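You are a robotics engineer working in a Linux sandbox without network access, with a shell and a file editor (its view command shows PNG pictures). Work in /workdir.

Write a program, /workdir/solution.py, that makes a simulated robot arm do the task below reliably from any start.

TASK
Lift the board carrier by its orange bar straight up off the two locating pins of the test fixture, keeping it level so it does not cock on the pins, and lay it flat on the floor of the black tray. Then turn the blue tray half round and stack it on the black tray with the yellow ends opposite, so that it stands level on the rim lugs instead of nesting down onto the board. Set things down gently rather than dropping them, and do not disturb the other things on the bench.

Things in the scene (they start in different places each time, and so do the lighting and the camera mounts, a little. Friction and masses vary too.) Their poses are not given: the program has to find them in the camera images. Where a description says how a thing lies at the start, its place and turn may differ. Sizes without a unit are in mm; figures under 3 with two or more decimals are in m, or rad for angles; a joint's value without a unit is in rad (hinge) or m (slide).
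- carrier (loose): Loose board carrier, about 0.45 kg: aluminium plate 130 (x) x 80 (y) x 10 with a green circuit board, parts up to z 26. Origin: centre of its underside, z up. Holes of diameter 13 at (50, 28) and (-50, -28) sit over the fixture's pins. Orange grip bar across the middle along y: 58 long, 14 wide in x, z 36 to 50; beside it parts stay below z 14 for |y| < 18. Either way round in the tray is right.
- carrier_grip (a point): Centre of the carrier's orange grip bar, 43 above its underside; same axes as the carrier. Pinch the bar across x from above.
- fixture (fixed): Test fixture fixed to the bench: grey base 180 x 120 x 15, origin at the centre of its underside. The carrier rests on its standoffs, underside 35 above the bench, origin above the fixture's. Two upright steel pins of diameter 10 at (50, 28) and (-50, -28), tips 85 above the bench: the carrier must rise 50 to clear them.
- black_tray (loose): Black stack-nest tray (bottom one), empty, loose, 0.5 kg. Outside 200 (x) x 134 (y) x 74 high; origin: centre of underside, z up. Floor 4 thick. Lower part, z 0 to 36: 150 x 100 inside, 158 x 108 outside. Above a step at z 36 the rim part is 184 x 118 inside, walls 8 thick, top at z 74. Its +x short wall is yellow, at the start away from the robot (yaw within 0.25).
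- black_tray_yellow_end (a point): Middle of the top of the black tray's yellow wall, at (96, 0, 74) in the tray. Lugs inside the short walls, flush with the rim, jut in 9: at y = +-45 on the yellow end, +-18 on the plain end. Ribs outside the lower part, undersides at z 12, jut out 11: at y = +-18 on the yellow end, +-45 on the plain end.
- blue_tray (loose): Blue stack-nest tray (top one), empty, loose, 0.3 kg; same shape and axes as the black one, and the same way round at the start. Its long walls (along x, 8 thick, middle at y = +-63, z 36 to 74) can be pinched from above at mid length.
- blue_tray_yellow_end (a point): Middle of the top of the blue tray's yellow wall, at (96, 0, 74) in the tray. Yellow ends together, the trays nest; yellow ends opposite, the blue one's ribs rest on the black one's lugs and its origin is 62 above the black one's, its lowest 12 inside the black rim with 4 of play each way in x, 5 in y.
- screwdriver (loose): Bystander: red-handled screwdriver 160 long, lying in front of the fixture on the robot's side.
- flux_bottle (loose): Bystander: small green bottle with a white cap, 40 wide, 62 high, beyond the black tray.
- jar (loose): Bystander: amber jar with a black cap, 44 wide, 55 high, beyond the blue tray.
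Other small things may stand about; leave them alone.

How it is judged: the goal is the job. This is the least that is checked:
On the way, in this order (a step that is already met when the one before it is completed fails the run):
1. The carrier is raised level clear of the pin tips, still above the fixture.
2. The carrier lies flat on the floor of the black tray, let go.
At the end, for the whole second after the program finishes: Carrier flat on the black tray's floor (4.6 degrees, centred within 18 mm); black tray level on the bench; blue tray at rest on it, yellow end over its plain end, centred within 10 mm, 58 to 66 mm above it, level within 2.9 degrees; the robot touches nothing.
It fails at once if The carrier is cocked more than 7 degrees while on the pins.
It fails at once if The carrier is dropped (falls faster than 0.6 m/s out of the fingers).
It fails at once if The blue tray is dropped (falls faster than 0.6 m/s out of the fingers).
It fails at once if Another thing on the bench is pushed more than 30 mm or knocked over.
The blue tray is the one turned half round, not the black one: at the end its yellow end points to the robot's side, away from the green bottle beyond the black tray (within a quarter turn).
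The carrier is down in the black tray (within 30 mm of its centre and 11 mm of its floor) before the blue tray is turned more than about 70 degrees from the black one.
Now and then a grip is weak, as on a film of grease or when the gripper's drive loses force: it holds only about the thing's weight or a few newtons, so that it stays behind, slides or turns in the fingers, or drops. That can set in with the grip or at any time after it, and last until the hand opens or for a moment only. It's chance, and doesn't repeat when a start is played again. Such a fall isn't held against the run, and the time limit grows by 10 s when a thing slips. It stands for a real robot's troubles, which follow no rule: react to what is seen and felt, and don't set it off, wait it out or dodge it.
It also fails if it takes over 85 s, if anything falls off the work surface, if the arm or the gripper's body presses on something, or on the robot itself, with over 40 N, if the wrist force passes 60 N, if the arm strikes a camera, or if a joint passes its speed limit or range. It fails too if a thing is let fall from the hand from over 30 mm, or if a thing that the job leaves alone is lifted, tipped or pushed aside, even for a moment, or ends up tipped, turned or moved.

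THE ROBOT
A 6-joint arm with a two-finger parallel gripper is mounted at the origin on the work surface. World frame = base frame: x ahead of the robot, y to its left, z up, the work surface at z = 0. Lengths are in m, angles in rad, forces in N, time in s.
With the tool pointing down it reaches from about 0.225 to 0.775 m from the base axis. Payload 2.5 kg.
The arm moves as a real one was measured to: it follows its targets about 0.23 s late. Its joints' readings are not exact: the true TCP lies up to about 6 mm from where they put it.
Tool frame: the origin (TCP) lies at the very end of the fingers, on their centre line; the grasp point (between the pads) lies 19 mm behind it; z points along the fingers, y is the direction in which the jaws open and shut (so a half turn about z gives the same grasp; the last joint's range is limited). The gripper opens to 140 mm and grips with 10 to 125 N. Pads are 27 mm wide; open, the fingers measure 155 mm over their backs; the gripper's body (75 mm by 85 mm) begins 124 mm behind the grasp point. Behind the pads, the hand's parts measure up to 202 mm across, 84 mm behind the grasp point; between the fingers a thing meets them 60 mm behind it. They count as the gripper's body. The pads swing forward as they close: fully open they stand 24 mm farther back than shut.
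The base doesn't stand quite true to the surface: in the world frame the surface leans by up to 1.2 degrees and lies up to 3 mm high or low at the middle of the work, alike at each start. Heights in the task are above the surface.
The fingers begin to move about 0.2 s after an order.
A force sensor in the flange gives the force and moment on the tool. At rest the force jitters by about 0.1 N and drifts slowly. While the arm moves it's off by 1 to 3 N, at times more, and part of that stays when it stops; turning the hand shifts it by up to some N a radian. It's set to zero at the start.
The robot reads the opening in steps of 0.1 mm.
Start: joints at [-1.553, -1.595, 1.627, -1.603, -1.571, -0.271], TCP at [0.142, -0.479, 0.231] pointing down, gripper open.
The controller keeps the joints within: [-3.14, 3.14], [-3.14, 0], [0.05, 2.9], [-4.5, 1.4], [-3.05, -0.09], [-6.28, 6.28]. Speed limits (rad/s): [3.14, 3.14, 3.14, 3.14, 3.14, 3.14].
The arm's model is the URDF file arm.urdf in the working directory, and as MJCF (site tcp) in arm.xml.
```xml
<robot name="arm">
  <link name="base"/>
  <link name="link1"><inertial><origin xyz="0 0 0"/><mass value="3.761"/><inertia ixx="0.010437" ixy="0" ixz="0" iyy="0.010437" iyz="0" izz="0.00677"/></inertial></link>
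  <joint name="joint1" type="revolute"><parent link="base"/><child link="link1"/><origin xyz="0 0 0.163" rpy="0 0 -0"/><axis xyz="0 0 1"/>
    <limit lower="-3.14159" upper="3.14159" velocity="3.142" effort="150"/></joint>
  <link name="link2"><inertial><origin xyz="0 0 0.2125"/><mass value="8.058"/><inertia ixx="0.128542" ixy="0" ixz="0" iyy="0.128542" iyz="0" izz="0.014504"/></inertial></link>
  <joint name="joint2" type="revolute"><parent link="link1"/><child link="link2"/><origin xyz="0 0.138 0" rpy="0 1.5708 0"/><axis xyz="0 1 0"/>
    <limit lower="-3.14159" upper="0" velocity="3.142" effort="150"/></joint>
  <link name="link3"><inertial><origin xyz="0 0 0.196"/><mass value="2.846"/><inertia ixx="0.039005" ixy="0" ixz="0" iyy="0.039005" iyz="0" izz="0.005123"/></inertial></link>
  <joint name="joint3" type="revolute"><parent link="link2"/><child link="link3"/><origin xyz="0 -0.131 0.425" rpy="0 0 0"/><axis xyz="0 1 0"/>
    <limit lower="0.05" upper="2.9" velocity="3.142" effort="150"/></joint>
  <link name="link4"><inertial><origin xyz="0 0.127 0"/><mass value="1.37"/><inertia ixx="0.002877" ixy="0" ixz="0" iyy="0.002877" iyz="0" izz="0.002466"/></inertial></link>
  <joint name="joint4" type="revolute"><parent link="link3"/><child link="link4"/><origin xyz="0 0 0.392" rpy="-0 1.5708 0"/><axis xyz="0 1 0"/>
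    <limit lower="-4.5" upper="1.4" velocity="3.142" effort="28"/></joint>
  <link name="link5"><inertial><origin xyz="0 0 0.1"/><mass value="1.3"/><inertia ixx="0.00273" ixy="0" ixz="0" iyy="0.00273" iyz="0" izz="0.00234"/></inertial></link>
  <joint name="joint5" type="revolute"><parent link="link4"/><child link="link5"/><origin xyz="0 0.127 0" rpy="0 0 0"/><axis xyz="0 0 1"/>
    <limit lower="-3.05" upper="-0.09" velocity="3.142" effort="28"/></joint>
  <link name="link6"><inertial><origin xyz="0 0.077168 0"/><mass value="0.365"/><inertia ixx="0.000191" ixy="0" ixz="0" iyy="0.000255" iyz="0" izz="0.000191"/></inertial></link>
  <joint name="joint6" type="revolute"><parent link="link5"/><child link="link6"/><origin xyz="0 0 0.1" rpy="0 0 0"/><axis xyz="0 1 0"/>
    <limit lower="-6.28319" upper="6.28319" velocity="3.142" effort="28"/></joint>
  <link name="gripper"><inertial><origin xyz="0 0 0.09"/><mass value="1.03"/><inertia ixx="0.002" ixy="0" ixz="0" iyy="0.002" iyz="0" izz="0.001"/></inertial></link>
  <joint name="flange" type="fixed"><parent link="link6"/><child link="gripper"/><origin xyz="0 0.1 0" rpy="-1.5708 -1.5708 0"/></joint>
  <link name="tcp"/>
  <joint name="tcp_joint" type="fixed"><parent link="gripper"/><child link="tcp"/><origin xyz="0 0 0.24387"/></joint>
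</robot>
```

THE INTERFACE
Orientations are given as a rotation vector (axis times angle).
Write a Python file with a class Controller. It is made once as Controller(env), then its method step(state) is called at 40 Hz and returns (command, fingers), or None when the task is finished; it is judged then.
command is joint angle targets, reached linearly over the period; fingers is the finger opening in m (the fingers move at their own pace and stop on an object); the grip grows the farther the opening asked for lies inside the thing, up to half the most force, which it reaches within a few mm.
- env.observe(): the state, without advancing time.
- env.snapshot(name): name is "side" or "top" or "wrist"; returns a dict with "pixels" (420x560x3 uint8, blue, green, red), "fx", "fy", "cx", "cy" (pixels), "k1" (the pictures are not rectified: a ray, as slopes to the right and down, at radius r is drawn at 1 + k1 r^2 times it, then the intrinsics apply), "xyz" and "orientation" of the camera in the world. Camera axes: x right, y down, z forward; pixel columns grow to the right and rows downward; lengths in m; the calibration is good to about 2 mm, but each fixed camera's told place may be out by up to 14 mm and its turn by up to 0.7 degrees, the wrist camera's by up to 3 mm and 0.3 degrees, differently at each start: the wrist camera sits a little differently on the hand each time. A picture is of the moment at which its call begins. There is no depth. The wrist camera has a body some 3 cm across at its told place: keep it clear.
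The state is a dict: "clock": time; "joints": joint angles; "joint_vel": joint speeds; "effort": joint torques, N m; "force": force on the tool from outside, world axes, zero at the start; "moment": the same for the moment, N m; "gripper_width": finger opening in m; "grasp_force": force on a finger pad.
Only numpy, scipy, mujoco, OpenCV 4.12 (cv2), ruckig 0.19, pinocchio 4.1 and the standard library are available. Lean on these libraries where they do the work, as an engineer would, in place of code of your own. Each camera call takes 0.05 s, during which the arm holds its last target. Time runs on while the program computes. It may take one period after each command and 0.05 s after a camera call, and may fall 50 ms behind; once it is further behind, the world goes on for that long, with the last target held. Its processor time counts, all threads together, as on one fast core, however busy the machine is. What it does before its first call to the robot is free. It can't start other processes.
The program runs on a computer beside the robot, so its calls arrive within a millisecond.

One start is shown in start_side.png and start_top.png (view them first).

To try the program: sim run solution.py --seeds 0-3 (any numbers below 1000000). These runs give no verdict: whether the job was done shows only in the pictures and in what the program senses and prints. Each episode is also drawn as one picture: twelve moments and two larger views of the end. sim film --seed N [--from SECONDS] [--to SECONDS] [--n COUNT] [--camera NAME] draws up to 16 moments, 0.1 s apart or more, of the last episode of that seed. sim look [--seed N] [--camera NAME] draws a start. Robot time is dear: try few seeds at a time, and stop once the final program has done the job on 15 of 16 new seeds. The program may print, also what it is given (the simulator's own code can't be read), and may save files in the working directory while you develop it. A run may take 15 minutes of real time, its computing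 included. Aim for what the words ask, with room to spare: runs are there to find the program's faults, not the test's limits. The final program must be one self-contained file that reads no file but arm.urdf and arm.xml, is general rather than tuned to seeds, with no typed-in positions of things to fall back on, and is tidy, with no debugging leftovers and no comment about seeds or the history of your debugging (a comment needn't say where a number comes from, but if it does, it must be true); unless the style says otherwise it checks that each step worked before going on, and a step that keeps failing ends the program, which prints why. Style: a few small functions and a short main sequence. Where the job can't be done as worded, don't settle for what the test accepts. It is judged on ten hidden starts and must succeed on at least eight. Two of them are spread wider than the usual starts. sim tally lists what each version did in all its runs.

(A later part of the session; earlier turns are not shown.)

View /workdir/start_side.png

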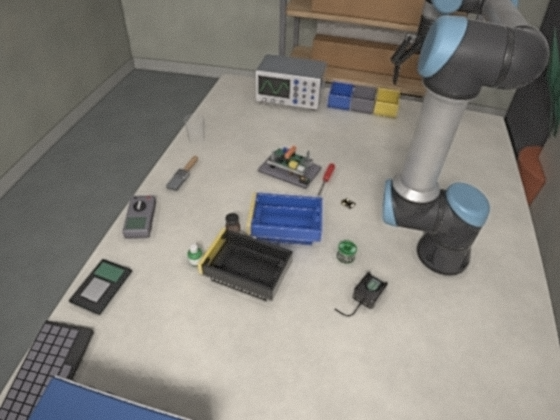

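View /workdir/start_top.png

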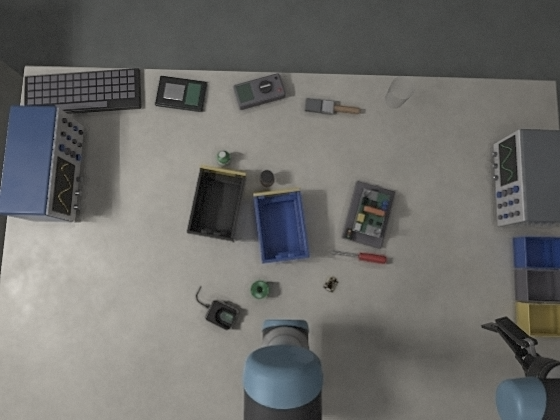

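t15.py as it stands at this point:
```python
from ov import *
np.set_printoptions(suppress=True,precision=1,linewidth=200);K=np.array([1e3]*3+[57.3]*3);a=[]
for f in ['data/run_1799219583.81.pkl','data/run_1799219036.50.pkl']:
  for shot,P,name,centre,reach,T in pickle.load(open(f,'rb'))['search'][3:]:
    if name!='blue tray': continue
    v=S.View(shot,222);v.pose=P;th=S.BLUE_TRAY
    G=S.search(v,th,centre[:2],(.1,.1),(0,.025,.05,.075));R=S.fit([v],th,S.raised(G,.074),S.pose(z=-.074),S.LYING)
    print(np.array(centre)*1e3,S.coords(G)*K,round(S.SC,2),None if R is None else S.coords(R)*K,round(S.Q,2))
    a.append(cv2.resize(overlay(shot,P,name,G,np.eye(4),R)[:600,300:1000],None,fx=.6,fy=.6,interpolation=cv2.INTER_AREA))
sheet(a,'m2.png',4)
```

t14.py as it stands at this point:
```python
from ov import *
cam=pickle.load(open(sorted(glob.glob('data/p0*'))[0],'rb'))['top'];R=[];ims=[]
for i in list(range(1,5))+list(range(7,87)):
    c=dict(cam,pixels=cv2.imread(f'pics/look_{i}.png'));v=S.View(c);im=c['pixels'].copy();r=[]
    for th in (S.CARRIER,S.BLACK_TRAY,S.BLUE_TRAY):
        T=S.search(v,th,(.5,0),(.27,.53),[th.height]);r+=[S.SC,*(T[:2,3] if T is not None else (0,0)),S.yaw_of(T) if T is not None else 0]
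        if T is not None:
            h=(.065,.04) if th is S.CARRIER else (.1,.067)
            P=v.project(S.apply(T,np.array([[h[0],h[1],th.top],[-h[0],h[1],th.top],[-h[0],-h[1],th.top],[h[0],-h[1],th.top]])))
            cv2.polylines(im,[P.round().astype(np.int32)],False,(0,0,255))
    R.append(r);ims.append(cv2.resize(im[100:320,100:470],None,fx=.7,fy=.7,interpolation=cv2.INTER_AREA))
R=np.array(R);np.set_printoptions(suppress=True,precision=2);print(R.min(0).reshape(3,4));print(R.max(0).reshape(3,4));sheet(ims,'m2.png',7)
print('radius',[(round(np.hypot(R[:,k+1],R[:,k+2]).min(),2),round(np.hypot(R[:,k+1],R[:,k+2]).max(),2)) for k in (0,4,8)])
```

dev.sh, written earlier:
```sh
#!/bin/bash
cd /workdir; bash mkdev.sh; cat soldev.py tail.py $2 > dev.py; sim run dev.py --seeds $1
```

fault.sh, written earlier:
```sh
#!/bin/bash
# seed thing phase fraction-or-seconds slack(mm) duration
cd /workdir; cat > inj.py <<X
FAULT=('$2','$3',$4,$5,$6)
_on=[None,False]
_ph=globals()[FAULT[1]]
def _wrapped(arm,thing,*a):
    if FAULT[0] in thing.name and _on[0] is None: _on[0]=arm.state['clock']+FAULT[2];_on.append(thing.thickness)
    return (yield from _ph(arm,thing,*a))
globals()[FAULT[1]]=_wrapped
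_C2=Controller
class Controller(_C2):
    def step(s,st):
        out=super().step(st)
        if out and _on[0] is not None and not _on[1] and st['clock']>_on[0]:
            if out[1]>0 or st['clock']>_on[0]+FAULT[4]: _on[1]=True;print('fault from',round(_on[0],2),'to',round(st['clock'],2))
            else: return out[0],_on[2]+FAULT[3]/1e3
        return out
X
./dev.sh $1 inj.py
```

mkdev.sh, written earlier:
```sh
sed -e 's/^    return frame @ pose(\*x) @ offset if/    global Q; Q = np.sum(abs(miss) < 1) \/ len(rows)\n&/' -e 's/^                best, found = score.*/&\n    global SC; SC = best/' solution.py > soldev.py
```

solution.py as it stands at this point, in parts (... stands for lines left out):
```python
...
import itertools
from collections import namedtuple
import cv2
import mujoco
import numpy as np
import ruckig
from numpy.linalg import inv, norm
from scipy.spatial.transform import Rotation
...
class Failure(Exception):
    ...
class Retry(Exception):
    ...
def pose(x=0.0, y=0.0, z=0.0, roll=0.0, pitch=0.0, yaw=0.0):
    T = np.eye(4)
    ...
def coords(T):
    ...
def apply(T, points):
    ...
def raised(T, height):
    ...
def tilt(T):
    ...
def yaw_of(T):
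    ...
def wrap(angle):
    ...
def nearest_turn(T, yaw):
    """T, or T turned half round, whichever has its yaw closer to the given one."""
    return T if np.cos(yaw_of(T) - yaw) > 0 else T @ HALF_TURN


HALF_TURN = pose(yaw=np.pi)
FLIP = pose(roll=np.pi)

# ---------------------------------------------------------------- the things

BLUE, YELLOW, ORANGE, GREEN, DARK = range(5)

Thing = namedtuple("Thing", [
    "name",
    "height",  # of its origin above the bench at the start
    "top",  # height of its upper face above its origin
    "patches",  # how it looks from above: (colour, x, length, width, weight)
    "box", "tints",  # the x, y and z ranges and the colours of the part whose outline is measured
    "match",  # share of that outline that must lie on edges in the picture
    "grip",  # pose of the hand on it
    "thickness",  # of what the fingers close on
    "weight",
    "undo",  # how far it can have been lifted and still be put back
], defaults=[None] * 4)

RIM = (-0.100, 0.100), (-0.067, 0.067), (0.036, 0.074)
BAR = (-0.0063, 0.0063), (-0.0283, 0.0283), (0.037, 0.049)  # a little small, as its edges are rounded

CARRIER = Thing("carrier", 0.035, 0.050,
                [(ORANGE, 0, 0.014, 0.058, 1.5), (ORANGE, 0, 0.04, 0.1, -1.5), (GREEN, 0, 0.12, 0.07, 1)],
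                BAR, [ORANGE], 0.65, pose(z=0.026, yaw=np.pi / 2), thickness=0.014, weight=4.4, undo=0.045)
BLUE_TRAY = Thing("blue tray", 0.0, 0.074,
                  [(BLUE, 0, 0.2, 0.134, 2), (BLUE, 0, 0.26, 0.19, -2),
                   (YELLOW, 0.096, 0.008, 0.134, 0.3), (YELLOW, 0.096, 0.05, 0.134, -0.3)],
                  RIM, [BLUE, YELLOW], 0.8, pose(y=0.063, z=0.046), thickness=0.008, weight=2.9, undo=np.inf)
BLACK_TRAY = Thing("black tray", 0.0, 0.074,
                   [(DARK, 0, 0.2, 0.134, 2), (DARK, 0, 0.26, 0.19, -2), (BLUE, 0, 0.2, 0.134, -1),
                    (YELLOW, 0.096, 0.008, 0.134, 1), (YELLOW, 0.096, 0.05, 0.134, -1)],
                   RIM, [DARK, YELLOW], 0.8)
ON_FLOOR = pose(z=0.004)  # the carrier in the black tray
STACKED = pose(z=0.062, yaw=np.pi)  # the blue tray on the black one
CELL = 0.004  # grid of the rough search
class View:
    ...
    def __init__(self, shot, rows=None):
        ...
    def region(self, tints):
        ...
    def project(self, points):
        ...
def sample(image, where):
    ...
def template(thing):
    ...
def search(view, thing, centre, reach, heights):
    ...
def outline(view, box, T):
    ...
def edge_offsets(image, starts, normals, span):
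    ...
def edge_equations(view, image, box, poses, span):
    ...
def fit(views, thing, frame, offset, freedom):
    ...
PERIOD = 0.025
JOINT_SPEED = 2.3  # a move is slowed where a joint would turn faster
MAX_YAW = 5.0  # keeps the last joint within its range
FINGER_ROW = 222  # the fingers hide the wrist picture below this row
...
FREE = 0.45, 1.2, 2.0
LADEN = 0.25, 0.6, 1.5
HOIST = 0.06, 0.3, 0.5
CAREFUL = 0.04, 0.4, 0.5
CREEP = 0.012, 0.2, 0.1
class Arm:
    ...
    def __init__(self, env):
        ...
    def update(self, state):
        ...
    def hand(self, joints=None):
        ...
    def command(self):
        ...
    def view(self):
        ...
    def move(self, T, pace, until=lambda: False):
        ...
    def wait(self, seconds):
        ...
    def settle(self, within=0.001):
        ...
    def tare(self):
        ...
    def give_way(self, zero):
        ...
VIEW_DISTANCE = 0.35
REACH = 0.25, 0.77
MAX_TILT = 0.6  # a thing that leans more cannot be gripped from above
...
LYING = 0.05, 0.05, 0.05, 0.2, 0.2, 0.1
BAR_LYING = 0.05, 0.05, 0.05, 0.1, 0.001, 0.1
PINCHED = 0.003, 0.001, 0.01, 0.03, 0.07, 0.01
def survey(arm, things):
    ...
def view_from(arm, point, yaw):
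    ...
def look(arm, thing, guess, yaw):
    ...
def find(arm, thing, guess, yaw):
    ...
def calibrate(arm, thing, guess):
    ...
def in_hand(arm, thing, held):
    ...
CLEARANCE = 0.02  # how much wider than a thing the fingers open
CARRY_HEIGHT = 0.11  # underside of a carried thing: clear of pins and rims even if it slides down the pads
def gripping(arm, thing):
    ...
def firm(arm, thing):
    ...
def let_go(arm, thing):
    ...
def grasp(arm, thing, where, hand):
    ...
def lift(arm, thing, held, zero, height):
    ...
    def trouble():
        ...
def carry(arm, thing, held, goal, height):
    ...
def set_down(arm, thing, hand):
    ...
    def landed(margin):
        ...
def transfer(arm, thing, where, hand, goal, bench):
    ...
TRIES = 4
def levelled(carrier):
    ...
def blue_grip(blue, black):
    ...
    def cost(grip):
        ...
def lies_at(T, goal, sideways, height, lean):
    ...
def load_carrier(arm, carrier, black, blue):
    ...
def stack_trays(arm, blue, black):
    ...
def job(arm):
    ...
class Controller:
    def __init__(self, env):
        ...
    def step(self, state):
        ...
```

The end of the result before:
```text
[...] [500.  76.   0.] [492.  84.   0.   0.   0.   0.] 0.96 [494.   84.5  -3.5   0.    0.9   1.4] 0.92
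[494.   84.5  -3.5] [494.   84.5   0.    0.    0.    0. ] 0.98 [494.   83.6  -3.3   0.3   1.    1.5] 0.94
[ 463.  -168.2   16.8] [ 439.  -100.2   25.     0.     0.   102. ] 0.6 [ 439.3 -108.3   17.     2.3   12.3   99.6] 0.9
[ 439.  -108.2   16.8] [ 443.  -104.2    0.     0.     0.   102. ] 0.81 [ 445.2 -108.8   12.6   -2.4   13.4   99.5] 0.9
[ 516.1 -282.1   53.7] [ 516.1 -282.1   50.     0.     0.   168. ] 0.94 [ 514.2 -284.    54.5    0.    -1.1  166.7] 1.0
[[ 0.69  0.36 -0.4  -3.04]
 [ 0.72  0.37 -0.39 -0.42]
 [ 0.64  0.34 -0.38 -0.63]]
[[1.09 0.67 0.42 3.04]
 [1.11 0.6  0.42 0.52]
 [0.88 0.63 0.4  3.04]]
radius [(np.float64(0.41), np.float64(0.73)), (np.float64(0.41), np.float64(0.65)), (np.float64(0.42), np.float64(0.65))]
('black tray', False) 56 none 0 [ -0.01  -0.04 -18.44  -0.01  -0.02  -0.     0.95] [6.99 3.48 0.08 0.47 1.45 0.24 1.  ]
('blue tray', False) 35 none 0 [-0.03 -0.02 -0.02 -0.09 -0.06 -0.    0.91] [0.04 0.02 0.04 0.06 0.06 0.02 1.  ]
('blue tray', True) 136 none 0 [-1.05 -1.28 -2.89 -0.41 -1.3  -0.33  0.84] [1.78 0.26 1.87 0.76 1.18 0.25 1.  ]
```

```bash
cd /workdir; python3 - <<'E'
s=open('solution.py').read()
a="[(BLUE, 0, 0.2, 0.134, 2), (BLUE, 0, 0.26, 0.19, -2),\n                   (YELLOW, 0.096, 0.008, 0.134, 0.3), (YELLOW, 0.096, 0.05, 0.134, -0.3)],"
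assert a in s
s=s.replace(a,"[(BLUE, 0, 0.2, 0.134, 2), (BLUE, 0, 0.26, 0.19, -2), (YELLOW, 0.096, 0.03, 0.134, 0.8)],")
open('solution.py','w').write(s)
E
bash mkdev.sh; OMP_NUM_THREADS=1 python3 t15.py; OMP_NUM_THREADS=1 python3 t14.py;  F='grep -v -e drawn -e ^1.run -e black.tray.\['; ./fault.sh 5 blue carry 1.95 1 0.4 | $F; ./fault.sh 1 blue carry 1.0 1 0.06 | $F
```

```text
[444. 376.   0.] [444. 380.   0.   0.   0.   6.] 1.1 [443.3 379.4  -3.4  -0.3   0.4   4.1] 0.98
[469.7  84.9  19. ] [453.7 112.9  75.    0.    0.  144. ] 0.96 [452.9 112.6  68.9   0.   -1.6 146.3] 1.0
[481.7  80.9  19. ] [453.7 112.9  75.    0.    0.  144. ] 0.93 [452.9 112.3  68.8   0.3  -1.4 146.2] 1.0
[481.7  76.9  19. ] [453.7 112.9  75.    0.    0.  144. ] 0.93 [453.  112.7  68.7  -0.1  -1.5 146.3] 1.0
[464.2  85.   74.6] [472.2 101.   75.    0.    0.  -18. ] 0.82 None 0.65
[468.2 105.   74.6] [472.2 101.   75.    0.    0.  -18. ] 0.81 None 0.69
[450.9  60.6 120.1] [426.9 116.6  75.    0.    0.  156. ] 1.18 [426.7 117.4  68.5   1.7  -0.3 158.4] 0.99
[458.9 100.6 120.1] [418.9 120.6  75.    0.    0.  156. ] 1.46 [427.2 119.6  68.   -0.4  -0.9 158.6] 0.99
[489.   65.7  56. ] [493.   61.7  50.    0.    0.  174. ] 1.15 [488.6  65.7  55.9  -1.4  -1.2 176.6] 1.0
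[500.  76.   0.] [496.  84.   0.   0.   0.   0.] 1.08 [494.   84.5  -3.5   0.    1.    1.4] 0.92
[494.   84.5  -3.5] [494.   84.5   0.    0.    0.    0. ] 1.08 [494.   83.6  -3.3   0.3   1.    1.5] 0.94
[ 463.  -168.2   16.8] [439.  -96.2  25.    0.    0.  102. ] 0.71 [ 435.7 -102.1   16.7    4.6   11.9   99.6] 0.93
[ 439.  -108.2   16.8] [ 443.  -100.2    0.     0.     0.   102. ] 1.04 [ 445.7 -109.    12.4   -2.8   13.7   99.5] 0.89
[ 516.1 -282.1   53.7] [ 516.1 -286.1   50.     0.     0.   168. ] 1.06 [ 514.2 -284.    54.5    0.    -1.1  166.7] 1.0
[[ 0.69  0.36 -0.4  -3.04]
 [ 0.72  0.37 -0.39 -0.42]
 [ 0.78  0.34 -0.38 -0.63]]
[[1.09 0.67 0.42 3.04]
 [1.11 0.6  0.42 0.52]
 [1.13 0.63 0.4  0.52]]
radius [(np.float64(0.41), np.float64(0.73)), (np.float64(0.41), np.float64(0.65)), (np.float64(0.42), np.float64(0.65))]
seed 5: ran (52.45 s, 1.43 s of it while the program computed)
  peaks (forces smoothed over 0.04 s; joint_speed as a share of its limit): {'wrist_N': 14.33, 'joint_speed': 0.72}
  printed:
      8.8 seen carrier [ 548.67 -298.21   23.38    0.16   -0.    172.63] 0.91 sc 1.28
     20.8 touch -0.3
     24.3 seen carrier [490.57  64.64  -0.7   -0.99   0.    -3.27] 1.0 sc 1.35
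     28.7 seen blue tray [443.48 381.28  -4.15   1.32   0.15   4.  ] 1.0 sc 1.1
    fault from 37.2 to 37.62
    blue tray: it fell out of the fingers
     39.1 seen blue tray [468.27  64.34  56.11  -0.31 -11.92 175.46] 0.99 sc 1.09
     43.6 held blue tray None w 5.6 g 60.8 0.75
     44.1 held blue tray None w 5.6 g 60.8 0.8
     48.5 touch 0.6
     51.0 seen blue tray [488.88  65.1   55.93  -0.51  -1.48 176.64] 1.0 sc 1.11
    Done: the carrier lies in the black tray and the blue tray stands on it
    data/run_1799220106.71.pkl
    WEAK 37.5 38.0 21
seed 1: ran (47.32 s, 1.17 s of it while the program computed)
  peaks (forces smoothed over 0.04 s; joint_speed as a share of its limit): {'wrist_N': 18.67, 'joint_speed': 0.72}
  printed:
      8.4 seen carrier [ 422.97  357.45   30.28   -1.03   -0.   -164.21] 1.0 sc 1.19
     21.4 touch -2.9
     25.1 seen carrier [ 420.52 -235.14   -1.03   -0.95   -0.   -172.7 ] 1.0 sc 1.27
     30.9 seen blue tray [610.93  18.28  -7.09  -1.06   1.06  -7.18] 0.98 sc 1.36
    fault from 38.44 to 38.52
     40.1 held blue tray [ 1.2  -0.64 -8.03  0.59  0.29  0.12] w 4.6 g 63.4 1.0
     43.4 touch 1.1
     45.9 seen blue tray [ 418.71 -235.01   55.25   -1.21   -1.58 -173.15] 1.0 sc 1.13
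    Done: the carrier lies in the black tray and the blue tray stands on it
    data/run_1799220173.72.pkl
    WEAK 38.7 38.7 3
```

```bash
cd /workdir; sed -n 68,112p solution.py; echo ...; sed -n '/^# -* the arm/,$p' solution.py; awk 'length>120{print FILENAME": "FNR}' solution.py; wc -l solution.py
```

```text

# ---------------------------------------------------------------- the things

BLUE, YELLOW, ORANGE, GREEN, DARK = range(5)

Thing = namedtuple("Thing", [
    "name",
    "height",  # of its origin above the bench at the start
    "top",  # height of its upper face above its origin
    "patches",  # how it looks from above: (colour, x, length, width, weight)
    "box", "tints",  # the x, y and z ranges and the colours of the part whose outline is measured
    "match",  # share of that outline that must lie on edges in the picture
    "grip",  # pose of the hand on it
    "thickness",  # of what the fingers close on
    "weight",
    "undo",  # how far it can have been lifted and still be put back
], defaults=[None] * 4)

RIM = (-0.100, 0.100), (-0.067, 0.067), (0.036, 0.074)
BAR = (-0.0063, 0.0063), (-0.0283, 0.0283), (0.037, 0.049)  # a little small, as its edges are rounded

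CARRIER = Thing("carrier", 0.035, 0.050,
                [(ORANGE, 0, 0.014, 0.058, 1.5), (ORANGE, 0, 0.04, 0.1, -1.5), (GREEN, 0, 0.12, 0.07, 1)],
                BAR, [ORANGE], 0.65, pose(z=0.026, yaw=np.pi / 2), thickness=0.014, weight=4.4, undo=0.045)
BLUE_TRAY = Thing("blue tray", 0.0, 0.074,
                  [(BLUE, 0, 0.2, 0.134, 2), (BLUE, 0, 0.26, 0.19, -2), (YELLOW, 0.096, 0.03, 0.134, 0.8)],
                  RIM, [BLUE, YELLOW], 0.8, pose(y=0.063, z=0.046), thickness=0.008, weight=2.9, undo=np.inf)
BLACK_TRAY = Thing("black tray", 0.0, 0.074,
                   [(DARK, 0, 0.2, 0.134, 2), (DARK, 0, 0.26, 0.19, -2), (BLUE, 0, 0.2, 0.134, -1),
                    (YELLOW, 0.096, 0.008, 0.134, 1), (YELLOW, 0.096, 0.05, 0.134, -1)],
                   RIM, [DARK, YELLOW], 0.8)

ON_FLOOR = pose(z=0.004)  # the carrier in the black tray
STACKED = pose(z=0.062, yaw=np.pi)  # the blue tray on the black one


# ---------------------------------------------------------------- vision

CELL = 0.004  # grid of the rough search


class View:
    """One picture with its camera model and a 0..1 map for each colour."""

    def __init__(self, shot, rows=None):
...
# ---------------------------------------------------------------- the arm

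PERIOD = 0.025
JOINT_SPEED = 2.3  # a move is slowed where a joint would turn faster
MAX_YAW = 5.0  # keeps the last joint within its range
FINGER_ROW = 222  # the fingers hide the wrist picture below this row

# Paces: speed in m/s, acceleration in m/s2, turning speed in rad/s.
FREE = 0.45, 1.2, 2.0
LADEN = 0.25, 0.6, 1.5
HOIST = 0.06, 0.3, 0.5
CAREFUL = 0.04, 0.4, 0.5
CREEP = 0.012, 0.2, 0.1


class Arm:
    """Straight-line motion of the hand, the fingers and the wrist camera."""

    def __init__(self, env):
        self.model = mujoco.MjModel.from_xml_path("arm.xml")
        self.data = mujoco.MjData(self.model)
        self.env = env
        self.last_squeeze = -np.inf
        self.update(env.observe())
        self.joints, self.joint_speed = np.array(self.state["joints"]), 0.0
        self.home = self.hand()
        self.target = coords(self.home)
        self.fingers = 0.03
        self.mount = inv(self.home) @ View(env.snapshot("wrist")).pose
        self.mount_error = np.eye(4)

    def update(self, state):
        self.state = state
        if state["grasp_force"] > 0.1:
            self.last_squeeze = state["clock"]

    def hand(self, joints=None):
        self.data.qpos[:] = self.state["joints"] if joints is None else joints
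        mujoco.mj_kinematics(self.model, self.data)
        T = np.eye(4)
        T[:3, :3], T[:3, 3] = self.data.site_xmat[0].reshape(3, 3), self.data.site_xpos[0]
        return T @ FLIP

    def command(self):
        """Joint angles for the present target, and the finger opening."""
        goal, joints, J = pose(*self.target), self.joints, np.zeros((6, 6))
        for _ in range(2):
            now = self.hand(joints)
            error = np.r_[goal[:3, 3] - now[:3, 3], Rotation.from_matrix(goal[:3, :3] @ now[:3, :3].T).as_rotvec()]
            mujoco.mj_comPos(self.model, self.data)
            mujoco.mj_jacSite(self.model, self.data, J[:3], J[3:], 0)
            joints = joints + np.linalg.solve(J, error)
        self.joint_speed = abs(joints - self.joints).max() / PERIOD
        if self.joint_speed > 3.1:
            raise Failure("the target is out of the arm's reach")
        self.joints = joints
        return joints, self.fingers

    def view(self):
        """A wrist picture and the hand's pose at that moment."""
        view = View(self.env.snapshot("wrist"), FINGER_ROW)
        hand = view.pose @ inv(self.mount)
        view.pose = hand @ self.mount_error @ self.mount
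        return view, hand

    def move(self, T, pace, until=lambda: False):
        """Move the target to T. Returns True if `until` stopped it on the way."""
        goal = coords(T)
        goal[5] = self.target[5] + wrap(goal[5] - self.target[5])
        if abs(goal[5]) > MAX_YAW:
            goal[5] = wrap(goal[5])
        speed, acceleration, spin = pace
        plan, path = ruckig.InputParameter(6), ruckig.Trajectory(6)
        plan.current_position, plan.target_position = self.target, goal
        plan.max_velocity = [speed] * 3 + [spin] * 3
        plan.max_acceleration = [acceleration] * 3 + [2.5 * spin] * 3
        plan.max_jerk = [10 * a for a in plan.max_acceleration]
        plan.synchronization = ruckig.Synchronization.Phase
        ruckig.Ruckig(6).calculate(plan, path)
        last, t, tempo = self.target.copy(), 0.0, 1.0
        while t < path.duration:
            t += tempo * PERIOD
            point = np.array(path.at_time(t)[0])
            self.target, last = self.target + point - last, point
            yield
            if until():
                return True
            tempo = np.clip(tempo * JOINT_SPEED / (self.joint_speed + 1e-9), 0.3, 1)
        return False

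    def wait(self, seconds):
        for _ in range(round(seconds / PERIOD)):
            yield

    def settle(self, within=0.001):
        """Wait for the hand to catch up with its target."""
        for _ in self.wait(1.0):
            if norm(coords(inv(self.hand()) @ pose(*self.target)) * (1, 1, 1, 0.2, 0.2, 0.2)) < within:
                return
            yield

    def tare(self):
        """Come to rest and return the mean force reading."""
        yield from self.settle()
        forces = []
        for _ in self.wait(0.125):
            yield
            forces.append(self.state["force"])
        return np.mean(forces, axis=0)

    def give_way(self, zero):
        """Shift the target with any sideways force beyond the sensor's error."""
        push = (self.state["force"] - zero)[:2]
        self.target[:2] += 0.0003 * PERIOD * push * (1 - 3 / max(norm(push), 3))


# ---------------------------------------------------------------- finding things

VIEW_DISTANCE = 0.35
REACH = 0.25, 0.77
MAX_TILT = 0.6  # a thing that leans more cannot be gripped from above
# Freedom of the fit: for a tray, for the bar (whose turn about its own length does not show), and in the fingers.
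LYING = 0.05, 0.05, 0.05, 0.2, 0.2, 0.1
BAR_LYING = 0.05, 0.05, 0.05, 0.1, 0.001, 0.1
PINCHED = 0.003, 0.001, 0.01, 0.03, 0.07, 0.01


def survey(arm, things):
    """Rough poses from the top camera; the arm must be at its starting place."""
    view = View(arm.env.snapshot("top"))
    found = [search(view, thing, (0.5, 0), (0.27, 0.53), [thing.height]) for thing in things]
    for thing, T in zip(things, found):
        if T is None:
            raise Failure(f"the top camera does not see the {thing.name}")
    return found


def view_from(arm, point, yaw):
    """Take a wrist picture from above the point, or as near to that as the arm reaches, with the hand at `yaw`."""
    hand = pose(*point, yaw=yaw) @ pose(x=-0.015, z=VIEW_DISTANCE) @ pose(*-arm.mount[:3, 3])
    radius = norm(hand[:2, 3])
    hand[:2, 3] *= np.clip(radius, *REACH) / radius
    yield from arm.move(hand, FREE)
    yield from arm.settle()
    return arm.view()[0]


def look(arm, thing, guess, yaw):
    """Measure the thing with the wrist camera; None if it cannot be made out.

    It is sought at the height of the guess first, and after that at any height it may have fallen to.
    """
    heights = [guess[2, 3]]
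    for _ in range(4):
        centre = guess[:3, 3]
        views = [(yield from view_from(arm, centre + (0, 0, thing.top), yaw))]
        rough = search(views[0], thing, centre[:2], (0.1, 0.1), heights)
        heights = 0.0, 0.025, 0.05, 0.075
        if rough is None:
            continue
        guess = rough
        if norm(guess[:3, 3] - centre) > 0.035:
            continue
        freedom = LYING
        if thing is CARRIER:  # the bar is too small for its size in one picture to give its height
            freedom = BAR_LYING
            aside = min(apply(guess, [(-0.11, 0, thing.top), (0.11, 0, thing.top)]), key=lambda p: abs(norm(p[:2]) - 0.5))
            views.append((yield from view_from(arm, aside, yaw_of(nearest_turn(guess @ thing.grip, yaw)))))
        found = fit(views, thing, raised(guess, thing.top), pose(z=-thing.top), freedom)
        if found is not None and tilt(found) < MAX_TILT:
            return found
    return None


def find(arm, thing, guess, yaw):
    """Look for the thing near the guess, and failing that on the whole bench."""
    found = yield from look(arm, thing, guess, yaw)
    if found is None:
        yield from arm.move(arm.home, FREE)
        yield from arm.settle(0.01)
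        found = yield from look(arm, thing, *survey(arm, [thing]), yaw)
    if found is None:
        raise Failure(f"the wrist camera cannot make out the {thing.name}")
    return found


def calibrate(arm, thing, guess):
    """Measure the thing twice, half a turn apart: half the difference is the wrist camera's offset."""
    first = yield from find(arm, thing, guess, yaw_of(guess))
    second = yield from find(arm, thing, first, yaw_of(first) + np.pi)
    shift = (apply(first, (0, 0, thing.top)) - apply(second, (0, 0, thing.top))) / 2
    if norm(shift) > 0.01:
        raise Failure(f"two views of the {thing.name} disagree")
    arm.mount_error = pose(*(shift @ arm.hand()[:3, :3])[:2])
    return pose(*shift) @ second


def in_hand(arm, thing, held):
    """The thing's pose in the hand: `held` itself unless it is seen to have slid or turned."""
    if thing is CARRIER:  # the fingers hide its bar
        return held
    view, hand = arm.view()
    found = fit([view], thing, hand, held, PINCHED)
    if found is None:
        return held
    change = inv(hand) @ found @ inv(held)
    return change @ held if abs(change[2, 3]) > 0.006 or tilt(change) > 0.04 else held


# ---------------------------------------------------------------- moving things

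CLEARANCE = 0.02  # how much wider than a thing the fingers open
CARRY_HEIGHT = 0.11  # underside of a carried thing: clear of pins and rims even if it slides down the pads


def gripping(arm, thing):
    return arm.state["gripper_width"] > thing.thickness - 0.006 and arm.state["clock"] - arm.last_squeeze < 0.25


def firm(arm, thing):
    return abs(arm.state["gripper_width"] - thing.thickness) < 0.006 and arm.state["grasp_force"] > 45


def let_go(arm, thing):
    """Open the fingers and draw them out upwards."""
    arm.fingers = thing.thickness + CLEARANCE
    yield from arm.wait(0.45)
    yield from arm.move(pose(*arm.target) @ pose(z=0.09), LADEN)


def grasp(arm, thing, where, hand):
    """Bring the hand down to the pose `hand` and pinch. Returns the force reading of the empty hand."""
    arm.fingers = thing.thickness + CLEARANCE
    yield from arm.move(hand @ pose(z=0.09), FREE)
    yield from arm.move(hand @ pose(z=0.036), LADEN)
    zero = yield from arm.tare()
    if (yield from arm.move(hand, CAREFUL, lambda: arm.state["force"][2] - zero[2] > 7)):
        yield from arm.move(pose(*arm.target) @ pose(z=0.09), FREE)
        raise Retry("the fingers met something on the way down", where)
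    zero = yield from arm.tare()
    for opening in np.r_[np.linspace(thing.thickness + 0.006, 0, 16), np.zeros(14)]:
        arm.fingers = opening
        arm.give_way(zero)
        yield
    if not firm(arm, thing):
        yield from let_go(arm, thing)
        raise Retry("the fingers got no firm grip", where)
    return zero


def lift(arm, thing, held, zero, height):
    """Raise the thing straight up until its underside is at `height`; put it back if the grip fails early."""
    start, ticks, seen = pose(*arm.target), itertools.count(1), held

    def trouble():
        nonlocal seen
        arm.give_way(zero)
        if arm.target[2] - start[2, 3] > thing.undo:
            return not gripping(arm, thing)
        if next(ticks) % 15 == 0:
            seen = in_hand(arm, thing, held)
        return seen is not held or not firm(arm, thing) or norm(arm.state["force"] - zero) > 30

    if (yield from arm.move(raised(start, max(height - (start @ held)[2, 3], 0.06)), HOIST, trouble)):
        if gripping(arm, thing):
            yield from set_down(arm, thing, raised(start, np.clip(held[2, 3] - seen[2, 3], 0, 0.025)))
        yield from let_go(arm, thing)
        raise Retry("it slipped or stuck while being lifted", start @ held)


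def carry(arm, thing, held, goal, height):
    """Bring the thing over the goal. Returns its pose in the hand there."""
    over = raised(goal, height - goal[2, 3])
    if not (yield from arm.move(over @ inv(held), LADEN, lambda: not gripping(arm, thing))):
        yield from arm.settle(0.004)
    if not gripping(arm, thing):
        arm.fingers = thing.thickness + CLEARANCE
        raise Retry("it fell out of the fingers", pose(*(arm.hand() @ held)[:2, 3], height - CARRY_HEIGHT + 0.05))
    seen = in_hand(arm, thing, held)
    yield from arm.move(over @ inv(seen), LADEN)
    return seen


def set_down(arm, thing, hand):
    """Lower the thing until it is felt to land, which is expected with the hand at the pose `hand`."""
    def landed(margin):
        return lambda: arm.state["force"][2] - zero[2] > thing.weight + margin or not gripping(arm, thing)

    zero = arm.state["force"]
    if not (yield from arm.move(raised(hand, np.clip(arm.target[2] - hand[2, 3], 0, 0.018)), HOIST, landed(5))):
        zero = yield from arm.tare()
        yield from arm.move(raised(hand, -0.01), CREEP, landed(1.5))
    arm.target[2] = arm.hand()[2, 3]
    yield from arm.wait(0.1)


def transfer(arm, thing, where, hand, goal, bench):
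    """One try at moving the thing from `where` to `goal`. Returns its pose as measured afterwards."""
    guess = goal
    try:
        zero = yield from grasp(arm, thing, where, hand)
        held = in_hand(arm, thing, inv(hand) @ where)
        yield from lift(arm, thing, held, zero, bench + CARRY_HEIGHT)
        held = yield from carry(arm, thing, held, goal, bench + CARRY_HEIGHT)
        yield from set_down(arm, thing, goal @ inv(held))
        yield from let_go(arm, thing)
    except Retry as retry:
        why, guess = retry.args
        print(f"{thing.name}: {why}")
    return (yield from find(arm, thing, guess, arm.target[5]))


# ---------------------------------------------------------------- the job

TRIES = 4


def levelled(carrier):
    """The carrier's pose without its tilt, unless that is more than the error of measuring it."""
    bar = pose(*apply(carrier, (0, 0, CARRIER.top)), yaw=yaw_of(carrier))
    return carrier if tilt(carrier) > 0.1 else raised(bar, -CARRIER.top)


def blue_grip(blue, black):
    """Hand pose in the blue tray: on the wall towards the black tray, unless there is no room for a finger."""
    def cost(grip):
        x, y, z = (inv(black) @ blue @ grip)[:3, 3]
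        return abs(x) < 0.135 and abs(y) < 0.102 and z < 0.085, np.hypot(x, y)

    return min([BLUE_TRAY.grip, HALF_TURN @ BLUE_TRAY.grip], key=cost)


def lies_at(T, goal, sideways, height, lean):
    error = inv(goal) @ T
    return norm(error[:2, 3]) < sideways and abs(error[2, 3]) < height and tilt(error) < lean


def load_carrier(arm, carrier, black, blue):
    """Get the carrier into the black tray. Returns the tray's pose, measured with the hand turned as for stacking."""
    carrier = yield from find(arm, CARRIER, carrier, yaw_of(nearest_turn(carrier @ CARRIER.grip, arm.target[5])))
    for _ in range(TRIES):
        carrier = levelled(carrier)
        hand = nearest_turn(carrier @ CARRIER.grip, arm.target[5])
        goal = nearest_turn(black @ ON_FLOOR, yaw_of(carrier))
        carrier = yield from transfer(arm, CARRIER, carrier, hand, goal, black[2, 3])
        if norm(carrier[:2, 3] - black[:2, 3]) < 0.15:
            black = yield from find(arm, BLACK_TRAY, black, yaw_of(black @ STACKED @ blue_grip(blue, black)))
        if lies_at(levelled(carrier), black @ ON_FLOOR, 0.017, 0.007, 0.08):
            return black
    raise Failure("the carrier would not go into the black tray")


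def stack_trays(arm, blue, black):
    blue = yield from find(arm, BLUE_TRAY, blue, yaw_of(blue @ blue_grip(blue, black)))
    for _ in range(TRIES):
        goal = black @ STACKED
        blue = yield from transfer(arm, BLUE_TRAY, blue, blue @ blue_grip(blue, black), goal, black[2, 3])
        if lies_at(blue, goal, 0.009, 0.0035, 0.05) and np.cos(yaw_of(blue) - yaw_of(goal)) > 0.99:
            return
    raise Failure("the blue tray would not stand on the black one")


def job(arm):
    carrier, black, blue = survey(arm, [CARRIER, BLACK_TRAY, BLUE_TRAY])
    black = yield from calibrate(arm, BLACK_TRAY, black)
    black = yield from load_carrier(arm, carrier, black, blue)
    yield from stack_trays(arm, blue, black)
    print("Done: the carrier lies in the black tray and the blue tray stands on it")


class Controller:
    def __init__(self, env):
        self.arm = Arm(env)
        self.job = job(self.arm)

    def step(self, state):
        self.arm.update(state)
        try:
            next(self.job)
            return self.arm.command()
        except StopIteration:
            return None
        except Failure as why:
            print(f"Stopped: {why}")
            return None
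solution.py: 397
615 solution.py
```

```bash
cd /workdir; python3 - <<'E'
s=open('solution.py').read()
def rep(a,b):
    global s
    assert s.count(a)==1,a
    s=s.replace(a,b)
rep("MAX_YAW = 5.0  # keeps the last joint within its range","MAX_TWIST = 5.4  # of the hand from the arm's heading: keeps the last joint within its range")
rep("if abs(goal[5]) > MAX_YAW:","if abs(goal[5] - np.arctan2(goal[1], goal[0])) > MAX_TWIST:")
rep('''        self.mount = inv(self.home) @ View(env.snapshot("wrist")).pose
''','''        self.mount = inv(self.home) @ View(env.snapshot("wrist")).pose  # the wrist camera in the hand frame, as told
''')
rep("REACH = 0.25, 0.77\n","REACH = 0.25, 0.77\nWORK_AREA = (0.5, 0.0), (0.27, 0.53)  # centre and half size of the bench within reach\n")
rep("(0.5, 0), (0.27, 0.53), [thing.height]","*WORK_AREA, [thing.height]")
rep('''        freedom = LYING
        if thing is CARRIER:  # the bar is too small for its size in one picture to give its height
            freedom = BAR_LYING
            aside = min(apply(guess, [(-0.11, 0, thing.top), (0.11, 0, thing.top)]), key=lambda p: abs(norm(p[:2]) - 0.5))
            views.append((yield from view_from(arm, aside, yaw_of(nearest_turn(guess @ thing.grip, yaw)))))
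''','''        freedom = LYING
        if thing is CARRIER:
            views.append((yield from view_from_aside(arm, guess, yaw)))
            freedom = BAR_LYING
''')
rep('''def look(arm''','''def view_from_aside(arm, carrier, yaw):
    """A second picture of the bar, which is too small for its size in one picture to give its height."""
    points = apply(carrier, [(-0.11, 0, CARRIER.top), (0.11, 0, CARRIER.top)])
    point = min(points, key=lambda p: abs(norm(p[:2]) - np.mean(REACH)))
    return (yield from view_from(arm, point, yaw_of(nearest_turn(carrier @ CARRIER.grip, yaw))))


def look(arm''')
rep('''

def gripping(arm, thing):
''','''MIN_LIFT = 0.075  # the same for the pins under the carrier


def gripping(arm, thing):
    """Whether the thing is still between the pads, however weakly."""
''')
rep('''        if arm.target[2] - start[2, 3] > thing.undo:
            return not gripping(arm, thing)
        if next(ticks) % 15 == 0:
            seen = in_hand(arm, thing, held)
        return seen is not held or not firm(arm, thing) or norm(arm.state["force"] - zero) > 30

    if (yield from arm.move(raised(start, max(height - (start @ held)[2, 3], 0.06)), HOIST, trouble)):''','''        if next(ticks) % 15 == 0:
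            seen = in_hand(arm, thing, held)
        early = arm.target[2] - start[2, 3] < thing.undo
        slipping = seen is not held or not firm(arm, thing)
        stuck = norm(arm.state["force"] - zero) > 20
        return (early and slipping) or stuck or not gripping(arm, thing)

    if (yield from arm.move(raised(start, max(height - (start @ held)[2, 3], MIN_LIFT)), HOIST, trouble)):''')
rep('''    if not (yield from arm.move(raised(hand, np.clip(arm.target[2] - hand[2, 3], 0, 0.018)), HOIST, landed(5))):
        zero = yield from arm.tare()
        yield from arm.move(raised(hand, -0.01), CREEP, landed(1.5))
''','''    if (yield from arm.move(raised(hand, np.clip(arm.target[2] - hand[2, 3], 0, 0.018)), HOIST, landed(4))):
        arm.target[2] = arm.hand()[2, 3] + 0.003  # earlier than expected: back off and feel again slowly
    zero = yield from arm.tare()
    yield from arm.move(raised(hand, -0.01), CREEP, landed(1.5))
''')
rep('''    carrier = yield from find(arm, CARRIER, carrier, yaw_of(nearest_turn(carrier @ CARRIER.grip, arm.target[5])))
''','''    untwisted = np.clip(arm.target[5], -np.pi / 2, np.pi / 2)
    carrier = yield from find(arm, CARRIER, carrier, yaw_of(nearest_turn(carrier @ CARRIER.grip, untwisted)))
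''')
rep('''def stack_trays(arm, blue, black):
''','''def stack_trays(arm, blue, black):
    """Get the blue tray onto the black one's lugs, yellow ends opposite."""
''')
rep('''        return abs(x) < 0.135 and abs(y) < 0.102 and z < 0.085, np.hypot(x, y)
''','''        cramped = abs(x) < 0.135 and abs(y) < 0.102 and z < 0.085
        return cramped, np.hypot(x, y)
''')
open('solution.py','w').write(s)
E
cat > t17.py <<'E'
import numpy as np, solution as S
class Env:
    def observe(s): return dict(joints=np.array([-1.5533,-1.5945,1.6272,-1.6035,-1.5708,-.2713]),grasp_force=0,clock=0)
    def snapshot(s,n): return dict(pixels=np.full((420,560,3),99,np.uint8),xyz=[.14,-.56,.45],orientation=[.4462,-3.054,-.3609])
rng=np.random.default_rng(0);arm=S.Arm(Env());top=0;Q=[];fails=0
for k in range(400):
    r=rng.uniform(.28,.77);b=rng.uniform(-.95,.95);T=S.pose(r*np.cos(b),r*np.sin(b),rng.uniform(.03,.27),yaw=rng.uniform(-4,4)) if k%10 else arm.home
    try:
        for _ in arm.move(T,S.FREE): Q.append(arm.command()[0]);top=max(top,arm.joint_speed)
    except S.Failure: fails+=1;print('fail',arm.target.round(2));arm=S.Arm(Env())
print(top,fails,np.min(Q,0).round(2),np.max(Q,0).round(2))
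E
python3 t17.py; awk 'length>120{print FILENAME": "FNR}' solution.py
python3 - <<'E'
import glob,pickle,numpy as np
o=[]
for f in sorted(glob.glob('/workdir/data/run_*')):
    L=pickle.load(open(f,'rb'))['log'];w=np.array([l[2] for l in L]);F=np.array([l[0]['force'] for l in L])
    for i in np.where((w[1:]==0)&(w[:-1]>0))[0]: o.append(np.linalg.norm(F[i+14:i+75]-F[i-20:i-15].mean(0),axis=1).max())
print('largest force change in a lift',np.sort(o)[-6:].round(1))
E
```

```text
2.5136950286646353 0 [-1.55 -2.45  0.6  -2.14 -1.57 -5.46] [ 0.74 -0.87  2.46 -1.28 -1.57  5.12]
largest force change in a lift [ 8.8  8.8 10.  10.4 10.7 11.2]
```

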